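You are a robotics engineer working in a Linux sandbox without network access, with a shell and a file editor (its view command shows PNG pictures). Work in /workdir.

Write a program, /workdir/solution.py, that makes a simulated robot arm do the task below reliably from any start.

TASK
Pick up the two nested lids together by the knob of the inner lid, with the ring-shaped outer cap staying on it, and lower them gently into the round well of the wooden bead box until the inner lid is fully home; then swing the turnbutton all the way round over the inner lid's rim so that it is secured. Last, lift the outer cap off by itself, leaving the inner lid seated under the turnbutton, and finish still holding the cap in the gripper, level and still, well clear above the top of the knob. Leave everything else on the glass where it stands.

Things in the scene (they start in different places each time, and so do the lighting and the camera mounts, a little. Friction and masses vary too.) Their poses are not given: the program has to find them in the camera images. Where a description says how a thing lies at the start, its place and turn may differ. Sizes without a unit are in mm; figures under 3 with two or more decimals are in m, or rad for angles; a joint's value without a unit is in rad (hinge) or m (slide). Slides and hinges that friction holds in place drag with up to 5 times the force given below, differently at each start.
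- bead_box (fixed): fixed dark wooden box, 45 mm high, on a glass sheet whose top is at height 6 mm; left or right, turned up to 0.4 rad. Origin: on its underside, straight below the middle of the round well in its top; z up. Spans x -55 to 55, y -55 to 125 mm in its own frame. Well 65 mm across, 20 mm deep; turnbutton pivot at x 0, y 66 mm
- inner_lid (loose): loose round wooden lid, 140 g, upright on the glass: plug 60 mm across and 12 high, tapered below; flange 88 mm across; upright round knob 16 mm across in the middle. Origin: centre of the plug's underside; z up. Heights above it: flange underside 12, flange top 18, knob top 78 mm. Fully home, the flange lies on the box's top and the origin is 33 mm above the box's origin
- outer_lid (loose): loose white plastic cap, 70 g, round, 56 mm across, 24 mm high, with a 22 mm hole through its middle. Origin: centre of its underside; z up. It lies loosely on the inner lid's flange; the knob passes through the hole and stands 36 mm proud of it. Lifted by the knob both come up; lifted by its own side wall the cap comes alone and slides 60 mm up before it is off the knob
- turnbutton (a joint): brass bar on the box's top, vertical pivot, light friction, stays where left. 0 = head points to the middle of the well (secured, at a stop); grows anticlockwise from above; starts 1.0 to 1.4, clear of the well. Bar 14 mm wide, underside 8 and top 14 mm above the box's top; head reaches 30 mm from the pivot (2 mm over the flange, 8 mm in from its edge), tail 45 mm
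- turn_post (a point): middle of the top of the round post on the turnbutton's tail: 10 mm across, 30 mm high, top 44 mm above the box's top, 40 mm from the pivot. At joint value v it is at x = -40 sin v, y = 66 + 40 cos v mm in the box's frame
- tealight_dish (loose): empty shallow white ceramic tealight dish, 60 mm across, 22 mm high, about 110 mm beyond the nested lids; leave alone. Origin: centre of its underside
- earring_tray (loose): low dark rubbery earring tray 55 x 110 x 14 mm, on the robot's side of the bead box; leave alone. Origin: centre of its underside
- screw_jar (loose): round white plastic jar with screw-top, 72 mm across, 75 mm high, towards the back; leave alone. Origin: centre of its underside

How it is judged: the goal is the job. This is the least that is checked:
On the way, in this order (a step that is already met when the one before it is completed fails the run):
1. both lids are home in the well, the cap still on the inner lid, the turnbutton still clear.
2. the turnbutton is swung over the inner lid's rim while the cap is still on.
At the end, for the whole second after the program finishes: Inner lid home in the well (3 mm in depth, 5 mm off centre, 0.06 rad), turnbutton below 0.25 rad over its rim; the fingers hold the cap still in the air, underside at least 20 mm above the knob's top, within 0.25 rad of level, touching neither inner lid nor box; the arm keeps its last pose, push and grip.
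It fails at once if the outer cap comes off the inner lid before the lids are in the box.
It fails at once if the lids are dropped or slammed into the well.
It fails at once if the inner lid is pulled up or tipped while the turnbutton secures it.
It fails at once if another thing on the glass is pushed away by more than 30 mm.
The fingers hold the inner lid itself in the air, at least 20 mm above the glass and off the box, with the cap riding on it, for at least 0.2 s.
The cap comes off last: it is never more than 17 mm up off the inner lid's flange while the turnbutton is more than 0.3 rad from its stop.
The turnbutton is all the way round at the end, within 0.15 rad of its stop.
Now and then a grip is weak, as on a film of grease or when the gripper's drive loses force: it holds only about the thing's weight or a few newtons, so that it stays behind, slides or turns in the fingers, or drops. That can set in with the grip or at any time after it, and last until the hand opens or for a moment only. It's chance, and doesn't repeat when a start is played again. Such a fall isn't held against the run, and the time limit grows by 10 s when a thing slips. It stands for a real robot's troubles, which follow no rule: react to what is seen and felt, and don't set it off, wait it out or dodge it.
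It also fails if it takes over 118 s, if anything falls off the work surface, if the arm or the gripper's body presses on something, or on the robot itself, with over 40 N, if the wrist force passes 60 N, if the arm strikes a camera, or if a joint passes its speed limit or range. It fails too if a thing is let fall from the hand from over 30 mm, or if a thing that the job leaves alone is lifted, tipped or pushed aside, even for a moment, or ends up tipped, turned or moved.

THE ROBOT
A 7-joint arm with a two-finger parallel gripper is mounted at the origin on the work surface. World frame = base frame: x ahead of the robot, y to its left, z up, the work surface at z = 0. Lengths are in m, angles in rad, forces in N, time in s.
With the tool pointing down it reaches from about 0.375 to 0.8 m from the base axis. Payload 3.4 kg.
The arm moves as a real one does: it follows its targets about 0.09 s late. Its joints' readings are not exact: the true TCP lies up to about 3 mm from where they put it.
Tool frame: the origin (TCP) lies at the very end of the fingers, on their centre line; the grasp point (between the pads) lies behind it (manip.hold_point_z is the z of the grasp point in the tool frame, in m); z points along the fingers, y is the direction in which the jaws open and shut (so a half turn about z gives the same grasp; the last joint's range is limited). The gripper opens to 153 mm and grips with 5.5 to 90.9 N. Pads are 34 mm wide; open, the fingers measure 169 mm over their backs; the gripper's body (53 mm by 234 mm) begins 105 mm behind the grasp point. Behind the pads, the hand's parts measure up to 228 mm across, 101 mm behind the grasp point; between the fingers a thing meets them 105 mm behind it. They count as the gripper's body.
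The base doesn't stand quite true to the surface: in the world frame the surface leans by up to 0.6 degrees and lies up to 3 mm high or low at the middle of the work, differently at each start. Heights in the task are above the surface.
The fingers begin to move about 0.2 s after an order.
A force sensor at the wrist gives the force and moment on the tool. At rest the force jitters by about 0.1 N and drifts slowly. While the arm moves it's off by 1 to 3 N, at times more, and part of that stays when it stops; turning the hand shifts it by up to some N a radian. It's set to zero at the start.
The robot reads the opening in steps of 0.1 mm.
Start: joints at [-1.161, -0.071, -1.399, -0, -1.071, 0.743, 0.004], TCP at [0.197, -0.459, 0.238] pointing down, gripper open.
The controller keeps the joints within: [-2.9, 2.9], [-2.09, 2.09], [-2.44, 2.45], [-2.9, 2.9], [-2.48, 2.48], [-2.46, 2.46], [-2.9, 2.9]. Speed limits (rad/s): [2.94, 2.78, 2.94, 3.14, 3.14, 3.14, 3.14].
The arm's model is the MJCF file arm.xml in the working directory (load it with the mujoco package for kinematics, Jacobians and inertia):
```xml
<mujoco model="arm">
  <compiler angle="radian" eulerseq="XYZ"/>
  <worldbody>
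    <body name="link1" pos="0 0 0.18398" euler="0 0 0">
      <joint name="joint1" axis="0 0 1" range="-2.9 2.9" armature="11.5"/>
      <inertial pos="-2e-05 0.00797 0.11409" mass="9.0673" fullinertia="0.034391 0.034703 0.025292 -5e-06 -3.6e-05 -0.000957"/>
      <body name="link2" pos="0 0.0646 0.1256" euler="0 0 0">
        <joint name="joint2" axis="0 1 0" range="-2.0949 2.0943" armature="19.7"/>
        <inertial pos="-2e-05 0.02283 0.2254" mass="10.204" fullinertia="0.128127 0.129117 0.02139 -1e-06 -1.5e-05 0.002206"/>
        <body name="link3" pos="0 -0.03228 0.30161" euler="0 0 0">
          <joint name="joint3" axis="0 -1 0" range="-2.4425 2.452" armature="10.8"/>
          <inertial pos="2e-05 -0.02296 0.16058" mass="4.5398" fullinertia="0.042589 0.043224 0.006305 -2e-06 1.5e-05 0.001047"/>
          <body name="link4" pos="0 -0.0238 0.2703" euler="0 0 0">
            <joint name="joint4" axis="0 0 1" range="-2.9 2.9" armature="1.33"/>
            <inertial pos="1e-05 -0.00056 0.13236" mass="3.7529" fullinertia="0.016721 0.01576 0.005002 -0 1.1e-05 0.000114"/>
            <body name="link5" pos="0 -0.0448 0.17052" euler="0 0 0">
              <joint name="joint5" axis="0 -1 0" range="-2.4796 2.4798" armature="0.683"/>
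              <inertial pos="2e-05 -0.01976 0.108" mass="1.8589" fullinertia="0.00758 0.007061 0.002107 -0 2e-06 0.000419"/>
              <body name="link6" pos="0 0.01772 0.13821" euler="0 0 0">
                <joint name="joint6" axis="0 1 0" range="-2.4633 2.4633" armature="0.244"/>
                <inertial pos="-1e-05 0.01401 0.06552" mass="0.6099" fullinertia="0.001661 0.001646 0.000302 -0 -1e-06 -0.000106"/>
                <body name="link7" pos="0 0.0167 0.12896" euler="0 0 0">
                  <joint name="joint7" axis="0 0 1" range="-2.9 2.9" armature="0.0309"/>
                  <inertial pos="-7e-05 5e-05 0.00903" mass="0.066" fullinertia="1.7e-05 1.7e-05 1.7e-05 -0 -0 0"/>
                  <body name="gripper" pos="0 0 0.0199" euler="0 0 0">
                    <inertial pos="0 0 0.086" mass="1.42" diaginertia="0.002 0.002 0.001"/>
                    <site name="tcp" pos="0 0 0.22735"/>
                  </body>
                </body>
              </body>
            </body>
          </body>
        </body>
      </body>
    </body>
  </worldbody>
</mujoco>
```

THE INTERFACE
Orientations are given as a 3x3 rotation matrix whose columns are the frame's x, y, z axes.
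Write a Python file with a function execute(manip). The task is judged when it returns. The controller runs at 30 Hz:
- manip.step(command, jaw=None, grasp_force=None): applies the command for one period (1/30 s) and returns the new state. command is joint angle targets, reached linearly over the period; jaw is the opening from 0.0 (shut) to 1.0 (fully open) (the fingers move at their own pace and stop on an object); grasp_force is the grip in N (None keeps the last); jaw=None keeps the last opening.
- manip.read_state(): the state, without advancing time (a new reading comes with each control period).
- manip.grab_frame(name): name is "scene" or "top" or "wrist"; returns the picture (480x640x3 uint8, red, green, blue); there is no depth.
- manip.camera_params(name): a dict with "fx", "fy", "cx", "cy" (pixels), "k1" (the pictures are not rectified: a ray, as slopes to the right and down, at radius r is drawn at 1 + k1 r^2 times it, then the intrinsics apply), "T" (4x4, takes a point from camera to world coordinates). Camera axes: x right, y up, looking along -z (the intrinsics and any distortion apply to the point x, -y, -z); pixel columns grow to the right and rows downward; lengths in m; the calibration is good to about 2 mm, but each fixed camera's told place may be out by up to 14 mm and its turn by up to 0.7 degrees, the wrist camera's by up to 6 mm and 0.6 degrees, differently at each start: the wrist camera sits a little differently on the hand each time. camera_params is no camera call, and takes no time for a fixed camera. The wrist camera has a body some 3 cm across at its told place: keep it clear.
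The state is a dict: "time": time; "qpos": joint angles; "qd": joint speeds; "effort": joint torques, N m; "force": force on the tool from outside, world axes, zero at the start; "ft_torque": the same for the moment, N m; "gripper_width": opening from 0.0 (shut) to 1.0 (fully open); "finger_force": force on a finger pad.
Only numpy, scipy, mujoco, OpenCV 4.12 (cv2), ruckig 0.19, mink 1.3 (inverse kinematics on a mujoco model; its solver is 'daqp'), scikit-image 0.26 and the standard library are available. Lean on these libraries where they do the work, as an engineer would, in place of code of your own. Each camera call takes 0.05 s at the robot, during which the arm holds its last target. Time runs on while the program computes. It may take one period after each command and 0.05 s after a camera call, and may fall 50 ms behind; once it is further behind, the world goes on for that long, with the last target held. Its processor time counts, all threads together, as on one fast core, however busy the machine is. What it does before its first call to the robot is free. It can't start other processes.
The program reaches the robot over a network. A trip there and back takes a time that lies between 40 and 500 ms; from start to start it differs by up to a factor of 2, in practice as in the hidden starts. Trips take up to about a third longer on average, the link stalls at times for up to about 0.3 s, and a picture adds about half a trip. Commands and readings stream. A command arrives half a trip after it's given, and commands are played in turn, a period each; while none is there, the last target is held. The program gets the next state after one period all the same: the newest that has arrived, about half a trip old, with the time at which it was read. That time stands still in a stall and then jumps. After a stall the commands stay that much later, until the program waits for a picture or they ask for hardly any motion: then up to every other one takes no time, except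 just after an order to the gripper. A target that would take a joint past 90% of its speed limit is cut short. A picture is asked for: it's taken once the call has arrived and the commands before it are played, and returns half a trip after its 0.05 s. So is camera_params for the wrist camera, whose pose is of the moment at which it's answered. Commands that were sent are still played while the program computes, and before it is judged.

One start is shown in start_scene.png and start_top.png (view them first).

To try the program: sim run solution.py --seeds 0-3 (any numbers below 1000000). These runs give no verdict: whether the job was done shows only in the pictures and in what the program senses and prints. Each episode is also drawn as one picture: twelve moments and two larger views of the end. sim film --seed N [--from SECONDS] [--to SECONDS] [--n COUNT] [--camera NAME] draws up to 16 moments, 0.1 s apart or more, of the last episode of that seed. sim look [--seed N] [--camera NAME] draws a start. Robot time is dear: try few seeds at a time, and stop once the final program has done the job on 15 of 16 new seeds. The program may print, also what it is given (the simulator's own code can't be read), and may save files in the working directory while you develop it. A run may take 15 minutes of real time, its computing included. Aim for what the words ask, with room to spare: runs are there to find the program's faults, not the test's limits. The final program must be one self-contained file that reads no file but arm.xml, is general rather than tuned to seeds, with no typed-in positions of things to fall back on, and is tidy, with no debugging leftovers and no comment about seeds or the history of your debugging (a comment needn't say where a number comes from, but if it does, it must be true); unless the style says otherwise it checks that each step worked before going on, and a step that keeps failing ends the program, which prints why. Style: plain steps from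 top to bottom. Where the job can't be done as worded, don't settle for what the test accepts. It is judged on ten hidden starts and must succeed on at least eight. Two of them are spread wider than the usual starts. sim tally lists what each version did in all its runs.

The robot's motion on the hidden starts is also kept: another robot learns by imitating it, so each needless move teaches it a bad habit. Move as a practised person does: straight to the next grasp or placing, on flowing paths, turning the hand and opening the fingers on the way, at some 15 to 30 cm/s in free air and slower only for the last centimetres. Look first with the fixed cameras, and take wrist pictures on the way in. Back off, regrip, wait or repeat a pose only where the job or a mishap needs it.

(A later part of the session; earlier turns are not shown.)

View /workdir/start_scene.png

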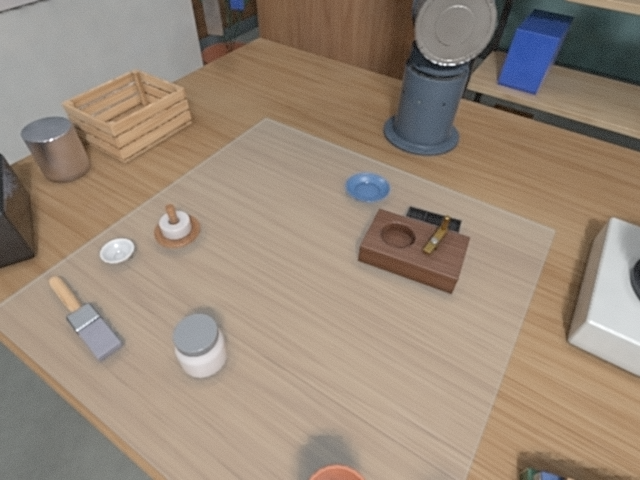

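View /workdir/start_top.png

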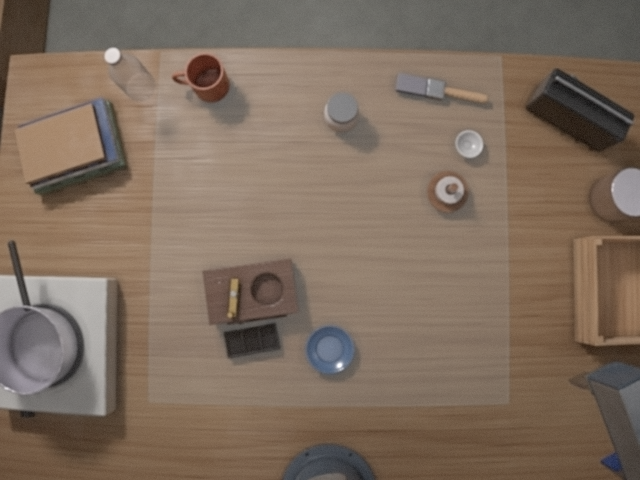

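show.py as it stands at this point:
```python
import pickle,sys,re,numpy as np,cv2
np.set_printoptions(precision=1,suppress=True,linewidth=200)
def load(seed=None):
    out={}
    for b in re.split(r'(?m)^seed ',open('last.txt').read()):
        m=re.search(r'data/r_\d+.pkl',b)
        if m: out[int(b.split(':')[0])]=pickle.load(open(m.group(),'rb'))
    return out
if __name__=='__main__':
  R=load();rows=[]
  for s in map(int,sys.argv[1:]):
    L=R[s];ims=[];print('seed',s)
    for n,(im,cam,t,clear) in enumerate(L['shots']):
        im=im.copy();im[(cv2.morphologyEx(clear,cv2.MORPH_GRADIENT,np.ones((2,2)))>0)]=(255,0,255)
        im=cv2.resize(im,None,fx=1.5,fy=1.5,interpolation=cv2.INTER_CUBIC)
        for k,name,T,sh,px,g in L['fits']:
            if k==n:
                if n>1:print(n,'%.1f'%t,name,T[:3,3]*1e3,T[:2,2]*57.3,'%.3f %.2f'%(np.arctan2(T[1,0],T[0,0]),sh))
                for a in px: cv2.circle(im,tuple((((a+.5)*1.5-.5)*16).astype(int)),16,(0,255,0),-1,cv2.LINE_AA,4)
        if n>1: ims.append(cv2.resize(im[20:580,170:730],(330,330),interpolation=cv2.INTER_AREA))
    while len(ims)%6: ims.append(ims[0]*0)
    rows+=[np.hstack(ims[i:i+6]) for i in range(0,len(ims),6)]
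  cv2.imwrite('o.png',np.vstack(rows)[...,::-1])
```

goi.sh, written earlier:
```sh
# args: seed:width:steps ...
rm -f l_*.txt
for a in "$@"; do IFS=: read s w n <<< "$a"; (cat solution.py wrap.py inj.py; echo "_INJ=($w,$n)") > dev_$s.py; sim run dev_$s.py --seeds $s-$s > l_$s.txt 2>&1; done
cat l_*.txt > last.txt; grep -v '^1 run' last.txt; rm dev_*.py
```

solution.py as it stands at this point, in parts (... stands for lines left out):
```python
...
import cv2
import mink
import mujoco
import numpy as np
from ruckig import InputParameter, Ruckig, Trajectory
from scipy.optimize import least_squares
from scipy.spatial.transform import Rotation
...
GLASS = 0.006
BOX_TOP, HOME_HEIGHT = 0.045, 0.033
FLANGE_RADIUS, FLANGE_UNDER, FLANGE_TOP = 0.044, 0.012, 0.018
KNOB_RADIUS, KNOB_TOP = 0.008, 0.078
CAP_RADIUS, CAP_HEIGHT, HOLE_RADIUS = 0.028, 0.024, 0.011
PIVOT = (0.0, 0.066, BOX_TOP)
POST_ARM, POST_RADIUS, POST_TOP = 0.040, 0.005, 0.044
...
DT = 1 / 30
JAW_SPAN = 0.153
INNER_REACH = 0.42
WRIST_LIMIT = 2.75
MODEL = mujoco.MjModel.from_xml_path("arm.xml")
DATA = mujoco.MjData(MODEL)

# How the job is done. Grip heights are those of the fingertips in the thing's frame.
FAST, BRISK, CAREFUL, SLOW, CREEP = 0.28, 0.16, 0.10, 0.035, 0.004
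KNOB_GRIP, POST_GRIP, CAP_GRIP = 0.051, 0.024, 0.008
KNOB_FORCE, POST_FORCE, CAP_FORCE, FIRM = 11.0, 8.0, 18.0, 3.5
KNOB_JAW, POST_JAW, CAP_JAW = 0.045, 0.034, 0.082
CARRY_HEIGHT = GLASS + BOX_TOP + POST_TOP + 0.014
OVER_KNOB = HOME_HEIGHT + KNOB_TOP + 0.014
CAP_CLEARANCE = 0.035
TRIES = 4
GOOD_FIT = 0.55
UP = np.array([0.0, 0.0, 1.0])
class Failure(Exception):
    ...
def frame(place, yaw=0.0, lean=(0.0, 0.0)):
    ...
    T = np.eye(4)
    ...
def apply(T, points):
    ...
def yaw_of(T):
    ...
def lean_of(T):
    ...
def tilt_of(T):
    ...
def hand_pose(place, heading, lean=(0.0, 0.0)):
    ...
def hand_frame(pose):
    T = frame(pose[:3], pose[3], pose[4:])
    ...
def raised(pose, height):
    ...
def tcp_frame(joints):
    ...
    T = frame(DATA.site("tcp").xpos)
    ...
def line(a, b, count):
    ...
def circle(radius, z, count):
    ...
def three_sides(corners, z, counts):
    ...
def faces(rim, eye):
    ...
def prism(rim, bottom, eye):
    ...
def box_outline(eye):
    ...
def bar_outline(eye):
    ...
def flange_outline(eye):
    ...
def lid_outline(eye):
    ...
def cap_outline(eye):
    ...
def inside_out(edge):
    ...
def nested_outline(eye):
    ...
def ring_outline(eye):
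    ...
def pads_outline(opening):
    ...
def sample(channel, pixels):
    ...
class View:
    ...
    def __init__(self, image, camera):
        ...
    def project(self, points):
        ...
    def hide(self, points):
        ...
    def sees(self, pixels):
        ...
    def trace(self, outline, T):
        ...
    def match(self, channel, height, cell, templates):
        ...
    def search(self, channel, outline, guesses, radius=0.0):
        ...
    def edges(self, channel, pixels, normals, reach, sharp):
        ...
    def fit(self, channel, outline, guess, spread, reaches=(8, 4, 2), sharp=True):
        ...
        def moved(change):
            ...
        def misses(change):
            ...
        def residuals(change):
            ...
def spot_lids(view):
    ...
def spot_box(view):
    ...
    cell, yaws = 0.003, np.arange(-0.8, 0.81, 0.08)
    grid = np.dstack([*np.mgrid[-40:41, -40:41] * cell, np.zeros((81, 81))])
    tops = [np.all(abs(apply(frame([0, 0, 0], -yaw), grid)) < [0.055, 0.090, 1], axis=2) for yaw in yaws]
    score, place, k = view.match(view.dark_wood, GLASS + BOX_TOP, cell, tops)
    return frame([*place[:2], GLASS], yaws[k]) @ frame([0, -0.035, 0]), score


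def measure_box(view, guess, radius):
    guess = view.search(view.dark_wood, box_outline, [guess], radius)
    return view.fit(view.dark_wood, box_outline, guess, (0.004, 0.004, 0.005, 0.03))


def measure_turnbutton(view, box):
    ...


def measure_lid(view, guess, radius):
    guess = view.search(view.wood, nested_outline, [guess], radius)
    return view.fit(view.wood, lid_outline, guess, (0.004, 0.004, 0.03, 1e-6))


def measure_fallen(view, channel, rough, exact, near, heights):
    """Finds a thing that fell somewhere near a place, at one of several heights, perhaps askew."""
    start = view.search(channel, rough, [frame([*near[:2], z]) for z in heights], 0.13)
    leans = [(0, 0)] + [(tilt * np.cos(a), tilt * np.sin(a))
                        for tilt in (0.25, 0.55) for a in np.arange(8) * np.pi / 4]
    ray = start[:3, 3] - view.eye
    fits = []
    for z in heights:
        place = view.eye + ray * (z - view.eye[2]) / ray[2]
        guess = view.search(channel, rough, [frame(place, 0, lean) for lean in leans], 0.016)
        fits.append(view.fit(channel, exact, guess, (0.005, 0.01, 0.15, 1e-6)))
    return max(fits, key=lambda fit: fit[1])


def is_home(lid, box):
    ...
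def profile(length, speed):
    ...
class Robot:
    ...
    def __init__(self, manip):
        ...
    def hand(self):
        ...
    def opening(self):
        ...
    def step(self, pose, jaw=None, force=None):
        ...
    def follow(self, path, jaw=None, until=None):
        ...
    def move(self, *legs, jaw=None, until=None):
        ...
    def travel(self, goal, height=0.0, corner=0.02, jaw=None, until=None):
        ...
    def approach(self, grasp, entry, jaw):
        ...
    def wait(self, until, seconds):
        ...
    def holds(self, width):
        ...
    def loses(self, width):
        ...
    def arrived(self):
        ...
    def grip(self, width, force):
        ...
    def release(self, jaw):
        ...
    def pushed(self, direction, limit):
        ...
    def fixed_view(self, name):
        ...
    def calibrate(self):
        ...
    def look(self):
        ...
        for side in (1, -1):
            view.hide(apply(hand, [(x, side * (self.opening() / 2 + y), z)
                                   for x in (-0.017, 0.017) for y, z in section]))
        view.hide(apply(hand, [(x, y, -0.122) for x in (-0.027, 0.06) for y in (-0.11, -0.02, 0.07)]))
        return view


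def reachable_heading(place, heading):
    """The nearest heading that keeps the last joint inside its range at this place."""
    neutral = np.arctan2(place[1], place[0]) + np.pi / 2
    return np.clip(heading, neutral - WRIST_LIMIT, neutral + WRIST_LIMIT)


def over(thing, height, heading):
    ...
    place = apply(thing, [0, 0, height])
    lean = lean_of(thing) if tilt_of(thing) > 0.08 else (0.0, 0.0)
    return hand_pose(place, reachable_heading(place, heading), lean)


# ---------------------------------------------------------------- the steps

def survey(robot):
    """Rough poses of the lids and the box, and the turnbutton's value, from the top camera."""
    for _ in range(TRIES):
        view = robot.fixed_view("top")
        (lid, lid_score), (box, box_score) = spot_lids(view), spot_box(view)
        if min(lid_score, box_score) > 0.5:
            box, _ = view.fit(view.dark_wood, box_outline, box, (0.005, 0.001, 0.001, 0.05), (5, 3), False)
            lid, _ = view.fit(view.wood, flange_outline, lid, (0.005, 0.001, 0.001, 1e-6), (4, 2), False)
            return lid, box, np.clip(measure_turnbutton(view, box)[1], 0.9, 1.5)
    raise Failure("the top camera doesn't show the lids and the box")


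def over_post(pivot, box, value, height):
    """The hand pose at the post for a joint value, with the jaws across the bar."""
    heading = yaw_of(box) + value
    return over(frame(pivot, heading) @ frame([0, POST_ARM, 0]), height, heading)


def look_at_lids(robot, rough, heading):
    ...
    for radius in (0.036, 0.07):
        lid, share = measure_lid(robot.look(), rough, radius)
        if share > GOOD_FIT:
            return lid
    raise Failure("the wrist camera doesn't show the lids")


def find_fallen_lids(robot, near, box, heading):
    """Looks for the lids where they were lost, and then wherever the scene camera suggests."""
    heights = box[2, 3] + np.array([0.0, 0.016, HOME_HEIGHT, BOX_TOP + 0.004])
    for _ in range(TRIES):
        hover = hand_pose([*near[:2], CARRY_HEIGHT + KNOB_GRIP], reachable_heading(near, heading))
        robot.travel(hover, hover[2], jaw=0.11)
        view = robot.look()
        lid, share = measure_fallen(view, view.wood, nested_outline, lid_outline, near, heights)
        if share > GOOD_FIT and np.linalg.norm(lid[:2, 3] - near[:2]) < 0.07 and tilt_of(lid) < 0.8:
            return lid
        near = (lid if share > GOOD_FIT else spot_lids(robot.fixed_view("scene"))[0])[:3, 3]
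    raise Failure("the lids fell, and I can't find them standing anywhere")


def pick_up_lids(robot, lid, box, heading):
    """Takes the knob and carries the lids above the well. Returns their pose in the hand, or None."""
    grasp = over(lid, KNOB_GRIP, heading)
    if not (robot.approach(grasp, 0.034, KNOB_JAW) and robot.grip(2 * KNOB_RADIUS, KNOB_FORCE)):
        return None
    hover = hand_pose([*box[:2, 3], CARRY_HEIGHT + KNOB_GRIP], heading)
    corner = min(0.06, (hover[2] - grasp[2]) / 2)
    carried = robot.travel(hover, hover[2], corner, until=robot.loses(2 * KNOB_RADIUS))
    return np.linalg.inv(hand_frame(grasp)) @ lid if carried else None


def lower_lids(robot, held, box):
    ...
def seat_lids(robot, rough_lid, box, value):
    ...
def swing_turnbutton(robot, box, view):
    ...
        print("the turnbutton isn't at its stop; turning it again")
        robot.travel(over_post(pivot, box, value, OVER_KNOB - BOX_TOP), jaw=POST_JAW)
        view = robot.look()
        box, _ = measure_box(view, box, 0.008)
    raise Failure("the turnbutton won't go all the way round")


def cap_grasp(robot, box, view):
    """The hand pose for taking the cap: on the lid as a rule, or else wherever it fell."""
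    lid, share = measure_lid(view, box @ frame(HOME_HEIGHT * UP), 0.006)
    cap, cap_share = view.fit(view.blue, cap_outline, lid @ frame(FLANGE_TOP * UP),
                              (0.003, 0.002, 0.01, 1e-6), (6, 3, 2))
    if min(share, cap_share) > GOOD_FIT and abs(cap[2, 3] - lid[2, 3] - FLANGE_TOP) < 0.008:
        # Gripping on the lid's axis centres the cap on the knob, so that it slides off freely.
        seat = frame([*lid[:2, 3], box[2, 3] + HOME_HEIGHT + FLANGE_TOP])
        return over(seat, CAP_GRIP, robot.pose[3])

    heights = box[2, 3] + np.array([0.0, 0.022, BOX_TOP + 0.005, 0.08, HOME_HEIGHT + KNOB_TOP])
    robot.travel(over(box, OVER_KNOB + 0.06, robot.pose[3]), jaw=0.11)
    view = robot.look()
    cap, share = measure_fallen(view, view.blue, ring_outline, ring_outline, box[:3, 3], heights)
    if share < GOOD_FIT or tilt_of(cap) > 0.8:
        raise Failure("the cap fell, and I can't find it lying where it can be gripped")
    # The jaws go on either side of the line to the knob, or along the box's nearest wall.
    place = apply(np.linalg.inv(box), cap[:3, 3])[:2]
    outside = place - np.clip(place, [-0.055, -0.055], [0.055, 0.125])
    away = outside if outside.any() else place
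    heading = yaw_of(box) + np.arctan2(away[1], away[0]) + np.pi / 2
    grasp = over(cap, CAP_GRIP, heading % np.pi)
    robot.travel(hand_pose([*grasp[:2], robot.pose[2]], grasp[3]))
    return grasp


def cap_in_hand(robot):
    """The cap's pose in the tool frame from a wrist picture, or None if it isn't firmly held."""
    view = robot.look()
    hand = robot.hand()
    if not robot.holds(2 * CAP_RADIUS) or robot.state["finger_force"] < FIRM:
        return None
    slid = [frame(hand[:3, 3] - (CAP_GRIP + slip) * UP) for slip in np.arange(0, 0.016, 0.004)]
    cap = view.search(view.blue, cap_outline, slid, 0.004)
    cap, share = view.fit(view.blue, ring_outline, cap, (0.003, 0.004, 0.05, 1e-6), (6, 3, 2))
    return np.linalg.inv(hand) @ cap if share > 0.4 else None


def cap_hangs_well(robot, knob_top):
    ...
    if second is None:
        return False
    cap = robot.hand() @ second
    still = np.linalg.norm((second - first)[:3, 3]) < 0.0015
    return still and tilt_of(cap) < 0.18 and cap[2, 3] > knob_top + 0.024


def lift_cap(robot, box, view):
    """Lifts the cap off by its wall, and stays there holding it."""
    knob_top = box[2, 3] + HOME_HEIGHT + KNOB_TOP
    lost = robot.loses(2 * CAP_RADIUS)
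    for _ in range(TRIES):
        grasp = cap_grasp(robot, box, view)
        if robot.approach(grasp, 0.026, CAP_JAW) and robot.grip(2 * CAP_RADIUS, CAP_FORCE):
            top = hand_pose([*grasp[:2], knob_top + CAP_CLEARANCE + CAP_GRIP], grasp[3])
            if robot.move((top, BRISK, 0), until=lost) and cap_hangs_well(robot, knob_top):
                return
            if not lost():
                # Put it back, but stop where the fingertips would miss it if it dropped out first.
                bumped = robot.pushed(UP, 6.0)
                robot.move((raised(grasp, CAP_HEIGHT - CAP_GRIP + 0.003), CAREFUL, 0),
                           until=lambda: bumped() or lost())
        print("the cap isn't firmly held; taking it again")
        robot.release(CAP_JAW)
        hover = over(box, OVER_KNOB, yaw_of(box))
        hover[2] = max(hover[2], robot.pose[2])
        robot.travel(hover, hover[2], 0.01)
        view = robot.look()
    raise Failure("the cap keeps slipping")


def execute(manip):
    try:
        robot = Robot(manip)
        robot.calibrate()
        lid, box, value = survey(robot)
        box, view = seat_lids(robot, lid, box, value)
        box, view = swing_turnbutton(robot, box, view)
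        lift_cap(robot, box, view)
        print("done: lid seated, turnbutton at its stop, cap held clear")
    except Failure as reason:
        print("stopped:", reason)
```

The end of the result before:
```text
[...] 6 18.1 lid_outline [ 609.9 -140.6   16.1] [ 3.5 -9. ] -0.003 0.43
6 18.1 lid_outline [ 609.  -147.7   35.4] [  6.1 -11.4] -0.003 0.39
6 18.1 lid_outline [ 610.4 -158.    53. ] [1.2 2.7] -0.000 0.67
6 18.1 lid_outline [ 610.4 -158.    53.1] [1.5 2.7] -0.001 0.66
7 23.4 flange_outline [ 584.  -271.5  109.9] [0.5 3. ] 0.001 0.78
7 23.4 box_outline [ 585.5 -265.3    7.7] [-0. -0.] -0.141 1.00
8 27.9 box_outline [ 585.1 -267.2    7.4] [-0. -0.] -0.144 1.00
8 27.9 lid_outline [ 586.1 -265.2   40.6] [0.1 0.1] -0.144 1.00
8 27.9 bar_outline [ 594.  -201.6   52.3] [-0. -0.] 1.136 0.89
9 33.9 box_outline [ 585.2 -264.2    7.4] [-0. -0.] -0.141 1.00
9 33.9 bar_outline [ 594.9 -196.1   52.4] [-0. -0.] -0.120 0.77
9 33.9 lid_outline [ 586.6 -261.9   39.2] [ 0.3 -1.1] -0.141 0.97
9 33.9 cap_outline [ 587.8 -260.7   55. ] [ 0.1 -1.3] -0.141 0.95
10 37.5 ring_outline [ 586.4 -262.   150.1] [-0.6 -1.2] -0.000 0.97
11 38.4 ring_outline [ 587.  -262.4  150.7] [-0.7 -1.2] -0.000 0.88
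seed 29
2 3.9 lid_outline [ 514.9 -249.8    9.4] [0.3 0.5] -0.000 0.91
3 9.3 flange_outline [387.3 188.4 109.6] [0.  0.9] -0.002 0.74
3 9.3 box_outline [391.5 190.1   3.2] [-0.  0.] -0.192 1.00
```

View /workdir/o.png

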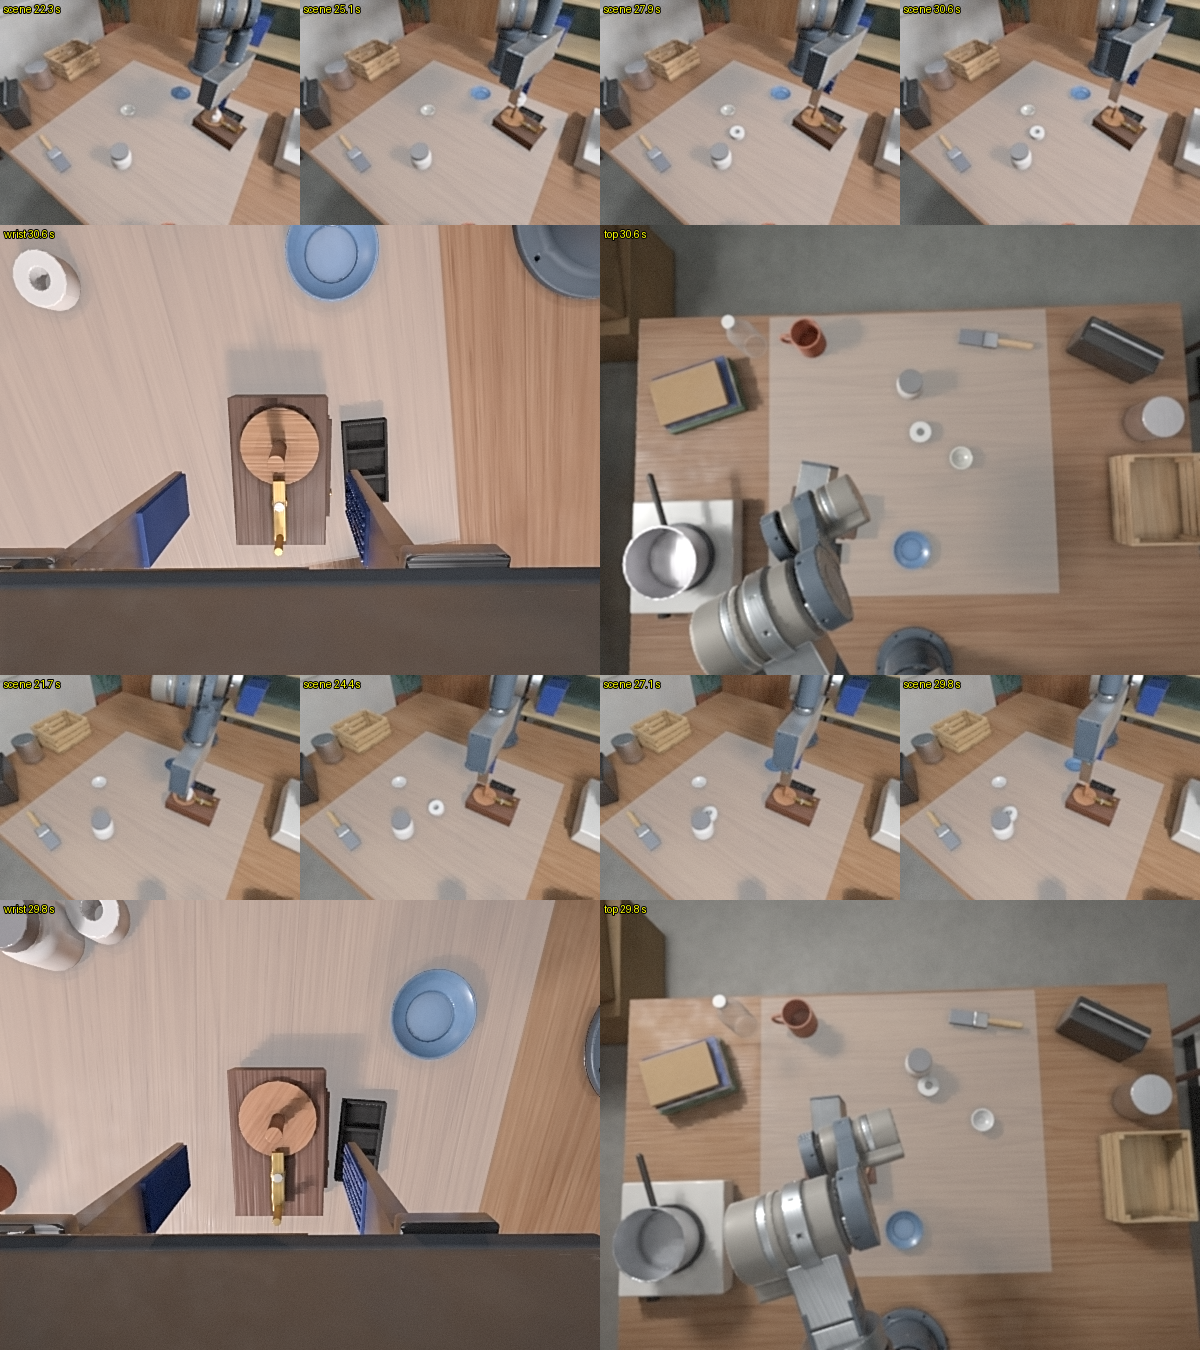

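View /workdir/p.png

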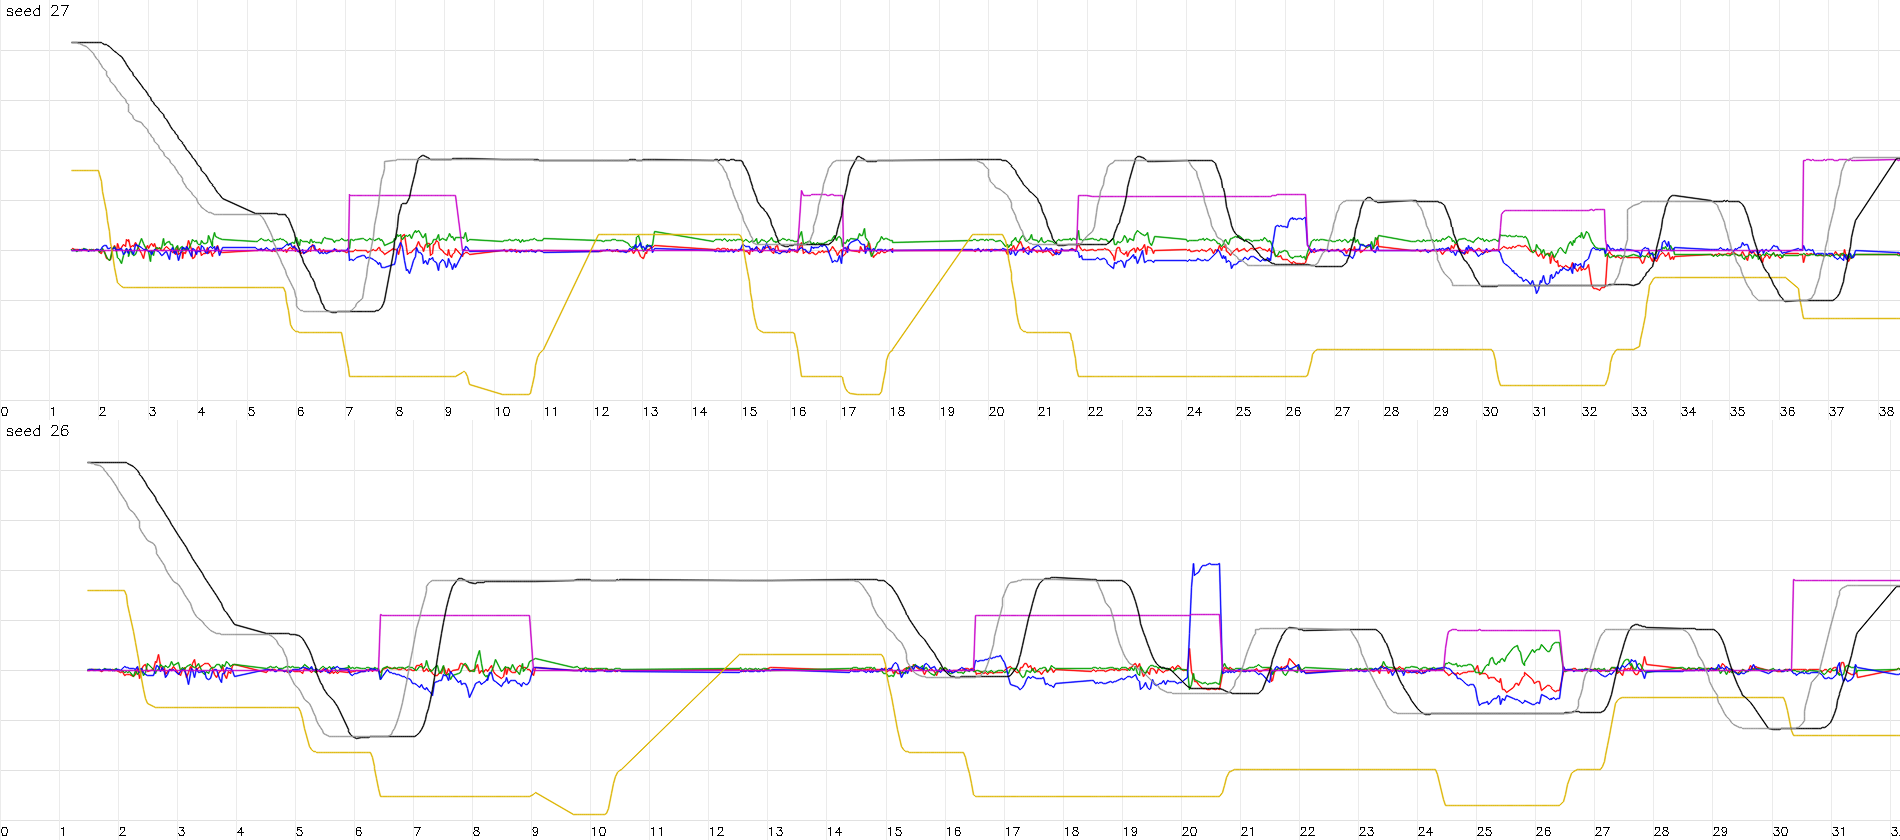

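```bash
cd /workdir; python - <<'E'
s=open('solution.py').read()
def rep(a,b):
    global s
    assert s.count(a)==1,a
    s=s.replace(a,b)
def between(a,b,new):
    global s
    i=s.index(a);j=s.index(b,i) if b else len(s)
    s=s[:i]+new+s[j:]
rep("KNOB_JAW, POST_JAW, CAP_JAW = 0.045, 0.034, 0.082","KNOB_JAW, POST_JAW, CAP_JAW, SEARCH_JAW = 0.045, 0.034, 0.082, 0.12")
rep("def measure_box(",'''def spot_cap(view, before):
    """Searches the whole work area for a white ring that an earlier picture didn't show."""
    cell = 0.002
    r = np.hypot(*np.mgrid[-20:21, -20:21]) * cell
    ring = (r > HOLE_RADIUS) & (r < CAP_RADIUS)
    score, place, _ = view.match(before.red - view.red, GLASS + CAP_HEIGHT, cell, [ring])
    return place, score


def measure_box(''')
rep("rough, exact, near, heights):","rough, exact, near, radius, heights):")
rep("for z in heights], 0.13)","for z in heights], radius)")
between("def survey","def over_post",'''def survey(robot):
    """The top camera's picture, rough poses of the lids and the box, and the turnbutton's value."""
    for _ in range(TRIES):
        view = robot.fixed_view("top")
        (lid, lid_score), (box, box_score) = spot_lids(view), spot_box(view)
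        if min(lid_score, box_score) > 0.5:
            box, _ = view.fit(view.dark_wood, box_outline, box, (0.005, 0.001, 0.001, 0.05), (5, 3), False)
            lid, _ = view.fit(view.wood, flange_outline, lid, (0.005, 0.001, 0.001, 1e-6), (4, 2), False)
            return view, lid, box, np.clip(measure_turnbutton(view, box)[1], 0.9, 1.5)
    raise Failure("the top camera doesn't show the lids and the box")


''')
between("def find_fallen_lids","def pick_up_lids",'''def look_down_on(robot, place, heading):
    """A wrist picture from high above a place, with the fingers opened out of the way."""
    hover = hand_pose([*place[:2], CARRY_HEIGHT + KNOB_GRIP], reachable_heading(place, heading))
    robot.travel(hover, hover[2], jaw=SEARCH_JAW)
    robot.wait(lambda: robot.holds(SEARCH_JAW), 1.5)
    return robot.look()


def find_fallen_lids(robot, near, box, heading):
    """Looks for the lids where they were lost, and then wherever the scene camera suggests."""
    heights = box[2, 3] + np.array([0.0, 0.016, HOME_HEIGHT, BOX_TOP + 0.004])
    for _ in range(TRIES):
        view = look_down_on(robot, near, heading)
        lid, share = measure_fallen(view, view.wood, nested_outline, lid_outline, near, 0.13, heights)
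        if share > GOOD_FIT and np.linalg.norm(lid[:2, 3] - near[:2]) < 0.07 and tilt_of(lid) < 0.8:
            return lid
        near = (lid if share > GOOD_FIT else spot_lids(robot.fixed_view("scene"))[0])[:3, 3]
        if not in_reach(near):
            break
    raise Failure("the lids fell, and I can't find them standing within reach")


''')
rep("def reachable_heading",'''def in_reach(place):
    return 0.33 < np.hypot(*place[:2]) < 0.8


def reachable_heading''')
between("def cap_grasp","def cap_in_hand",'''def grasp_for_seated_cap(robot, box, view):
    """The hand pose for taking the cap off the lid, or None if the picture doesn't show it there."""
    lid, share = measure_lid(view, box @ frame(HOME_HEIGHT * UP), 0.006)
    cap, cap_share = view.fit(view.blue, cap_outline, lid @ frame(FLANGE_TOP * UP),
                              (0.003, 0.002, 0.01, 1e-6), (6, 3, 2))
    if min(share, cap_share) < GOOD_FIT or abs(cap[2, 3] - lid[2, 3] - FLANGE_TOP) > 0.008:
        return None
    # Gripping on the lid's axis centres the cap on the knob, so that it slides off freely.
    seat = frame([*lid[:2, 3], box[2, 3] + HOME_HEIGHT + FLANGE_TOP])
    return over(seat, CAP_GRIP, robot.pose[3])


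def grasp_for_fallen_cap(robot, box, first_view):
    """Finds the cap on the glass or about the box, goes above it, and returns the hand pose."""
    near, score = spot_cap(robot.fixed_view("top"), first_view)
    near, radius = (near, 0.04) if score > 0.6 and in_reach(near) else (box[:3, 3], 0.11)
    heights = box[2, 3] + np.array([0.0, 0.022, BOX_TOP + 0.005, 0.08, HOME_HEIGHT + KNOB_TOP])
    view = look_down_on(robot, near, robot.pose[3])
    cap, share = measure_fallen(view, view.blue, ring_outline, ring_outline, near, radius, heights)
    if share < GOOD_FIT or tilt_of(cap) > 0.8:
        raise Failure("the cap fell, and I can't find it lying where it can be gripped")
    # The jaws go on either side of the line to the knob, or along the box's nearest wall.
    place = apply(np.linalg.inv(box), cap[:3, 3])[:2]
    outside = place - np.clip(place, [-0.055, -0.055], [0.055, 0.125])
    away = outside if outside.any() else place
    grasp = over(cap, CAP_GRIP, (yaw_of(box) + np.arctan2(away[1], away[0]) + np.pi / 2) % np.pi)
    robot.travel(hand_pose([*grasp[:2], max(grasp[2] + 0.04, box[2, 3] + OVER_KNOB)], grasp[3]), jaw=CAP_JAW)
    return grasp


''')
rep("def lift_cap(robot, box, view):","def lift_cap(robot, box, view, first_view):")
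rep("        grasp = cap_grasp(robot, box, view)\n","""        grasp = grasp_for_seated_cap(robot, box, view)
        if grasp is None:
            grasp = grasp_for_fallen_cap(robot, box, first_view)
""")
rep("lid, box, value = survey(robot)","first_view, lid, box, value = survey(robot)")
rep("lift_cap(robot, box, view)\n","lift_cap(robot, box, view, first_view)\n")
open('solution.py','w').write(s)
E
bash goi.sh 29:.056:.007 31:.056:.012; python show.py 29 31 | grep -E 'seed|ring'
```

View /workdir/o.png

```text
seed 29: stopped at 33.38 s: the force at the wrist passed 60 N (33.38 s, 0.31 s of it while the program computed)
  peaks (forces smoothed over 0.04 s; joint_speed as a share of its limit): {'wrist_N': 65.07, 'joint_speed': 0.46}
  printed:
    the cap isn't firmly held; taking it again
    data/r_22602275028.pkl
seed 29 drawn, picture: /workdir/pics/film_37_29.png
seed 31: ran (31.14 s, 0.28 s of it while the program computed)
  peaks (forces smoothed over 0.04 s; joint_speed as a share of its limit): {'wrist_N': 22.27, 'joint_speed': 0.43}
  printed:
    the cap isn't firmly held; taking it again
    stopped: the cap fell, and I can't find it lying where it can be gripped
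    data/r_22639126549.pkl
seed 31 drawn, picture: /workdir/pics/film_38_31.png
seed 29
8 29.7 ring_outline [569.4  -6.9  -4. ] [-13.2 -10.4] -0.018 0.77
8 29.7 ring_outline [559.5 -17.1  19.9] [ 7.  -4.8] 0.005 0.36
8 29.7 ring_outline [564.7 -28.3  60.1] [-15.6  -9.6] -0.014 0.23
8 29.7 ring_outline [557.9 -33.7  86.8] [  1.6 -26.3] -0.001 0.27
8 29.7 ring_outline [556.9 -51.5 135.6] [-11.1 -12.3] -0.024 0.16
seed 31
8 29.0 ring_outline [ 453.1 -363.6   10.7] [-6.7 34.4] 0.007 0.16
8 29.0 ring_outline [ 446.1 -373.1   30.4] [-6.6 37.9] 0.013 0.16
8 29.0 ring_outline [ 436.7 -383.6   57.9] [-7.2 38. ] 0.014 0.20
8 29.0 ring_outline [ 424.8 -396.2   91.9] [-8.5 37.6] 0.016 0.19
8 29.0 ring_outline [ 411.2 -396.4  111.8] [18.6 23.8] -0.097 0.27
```

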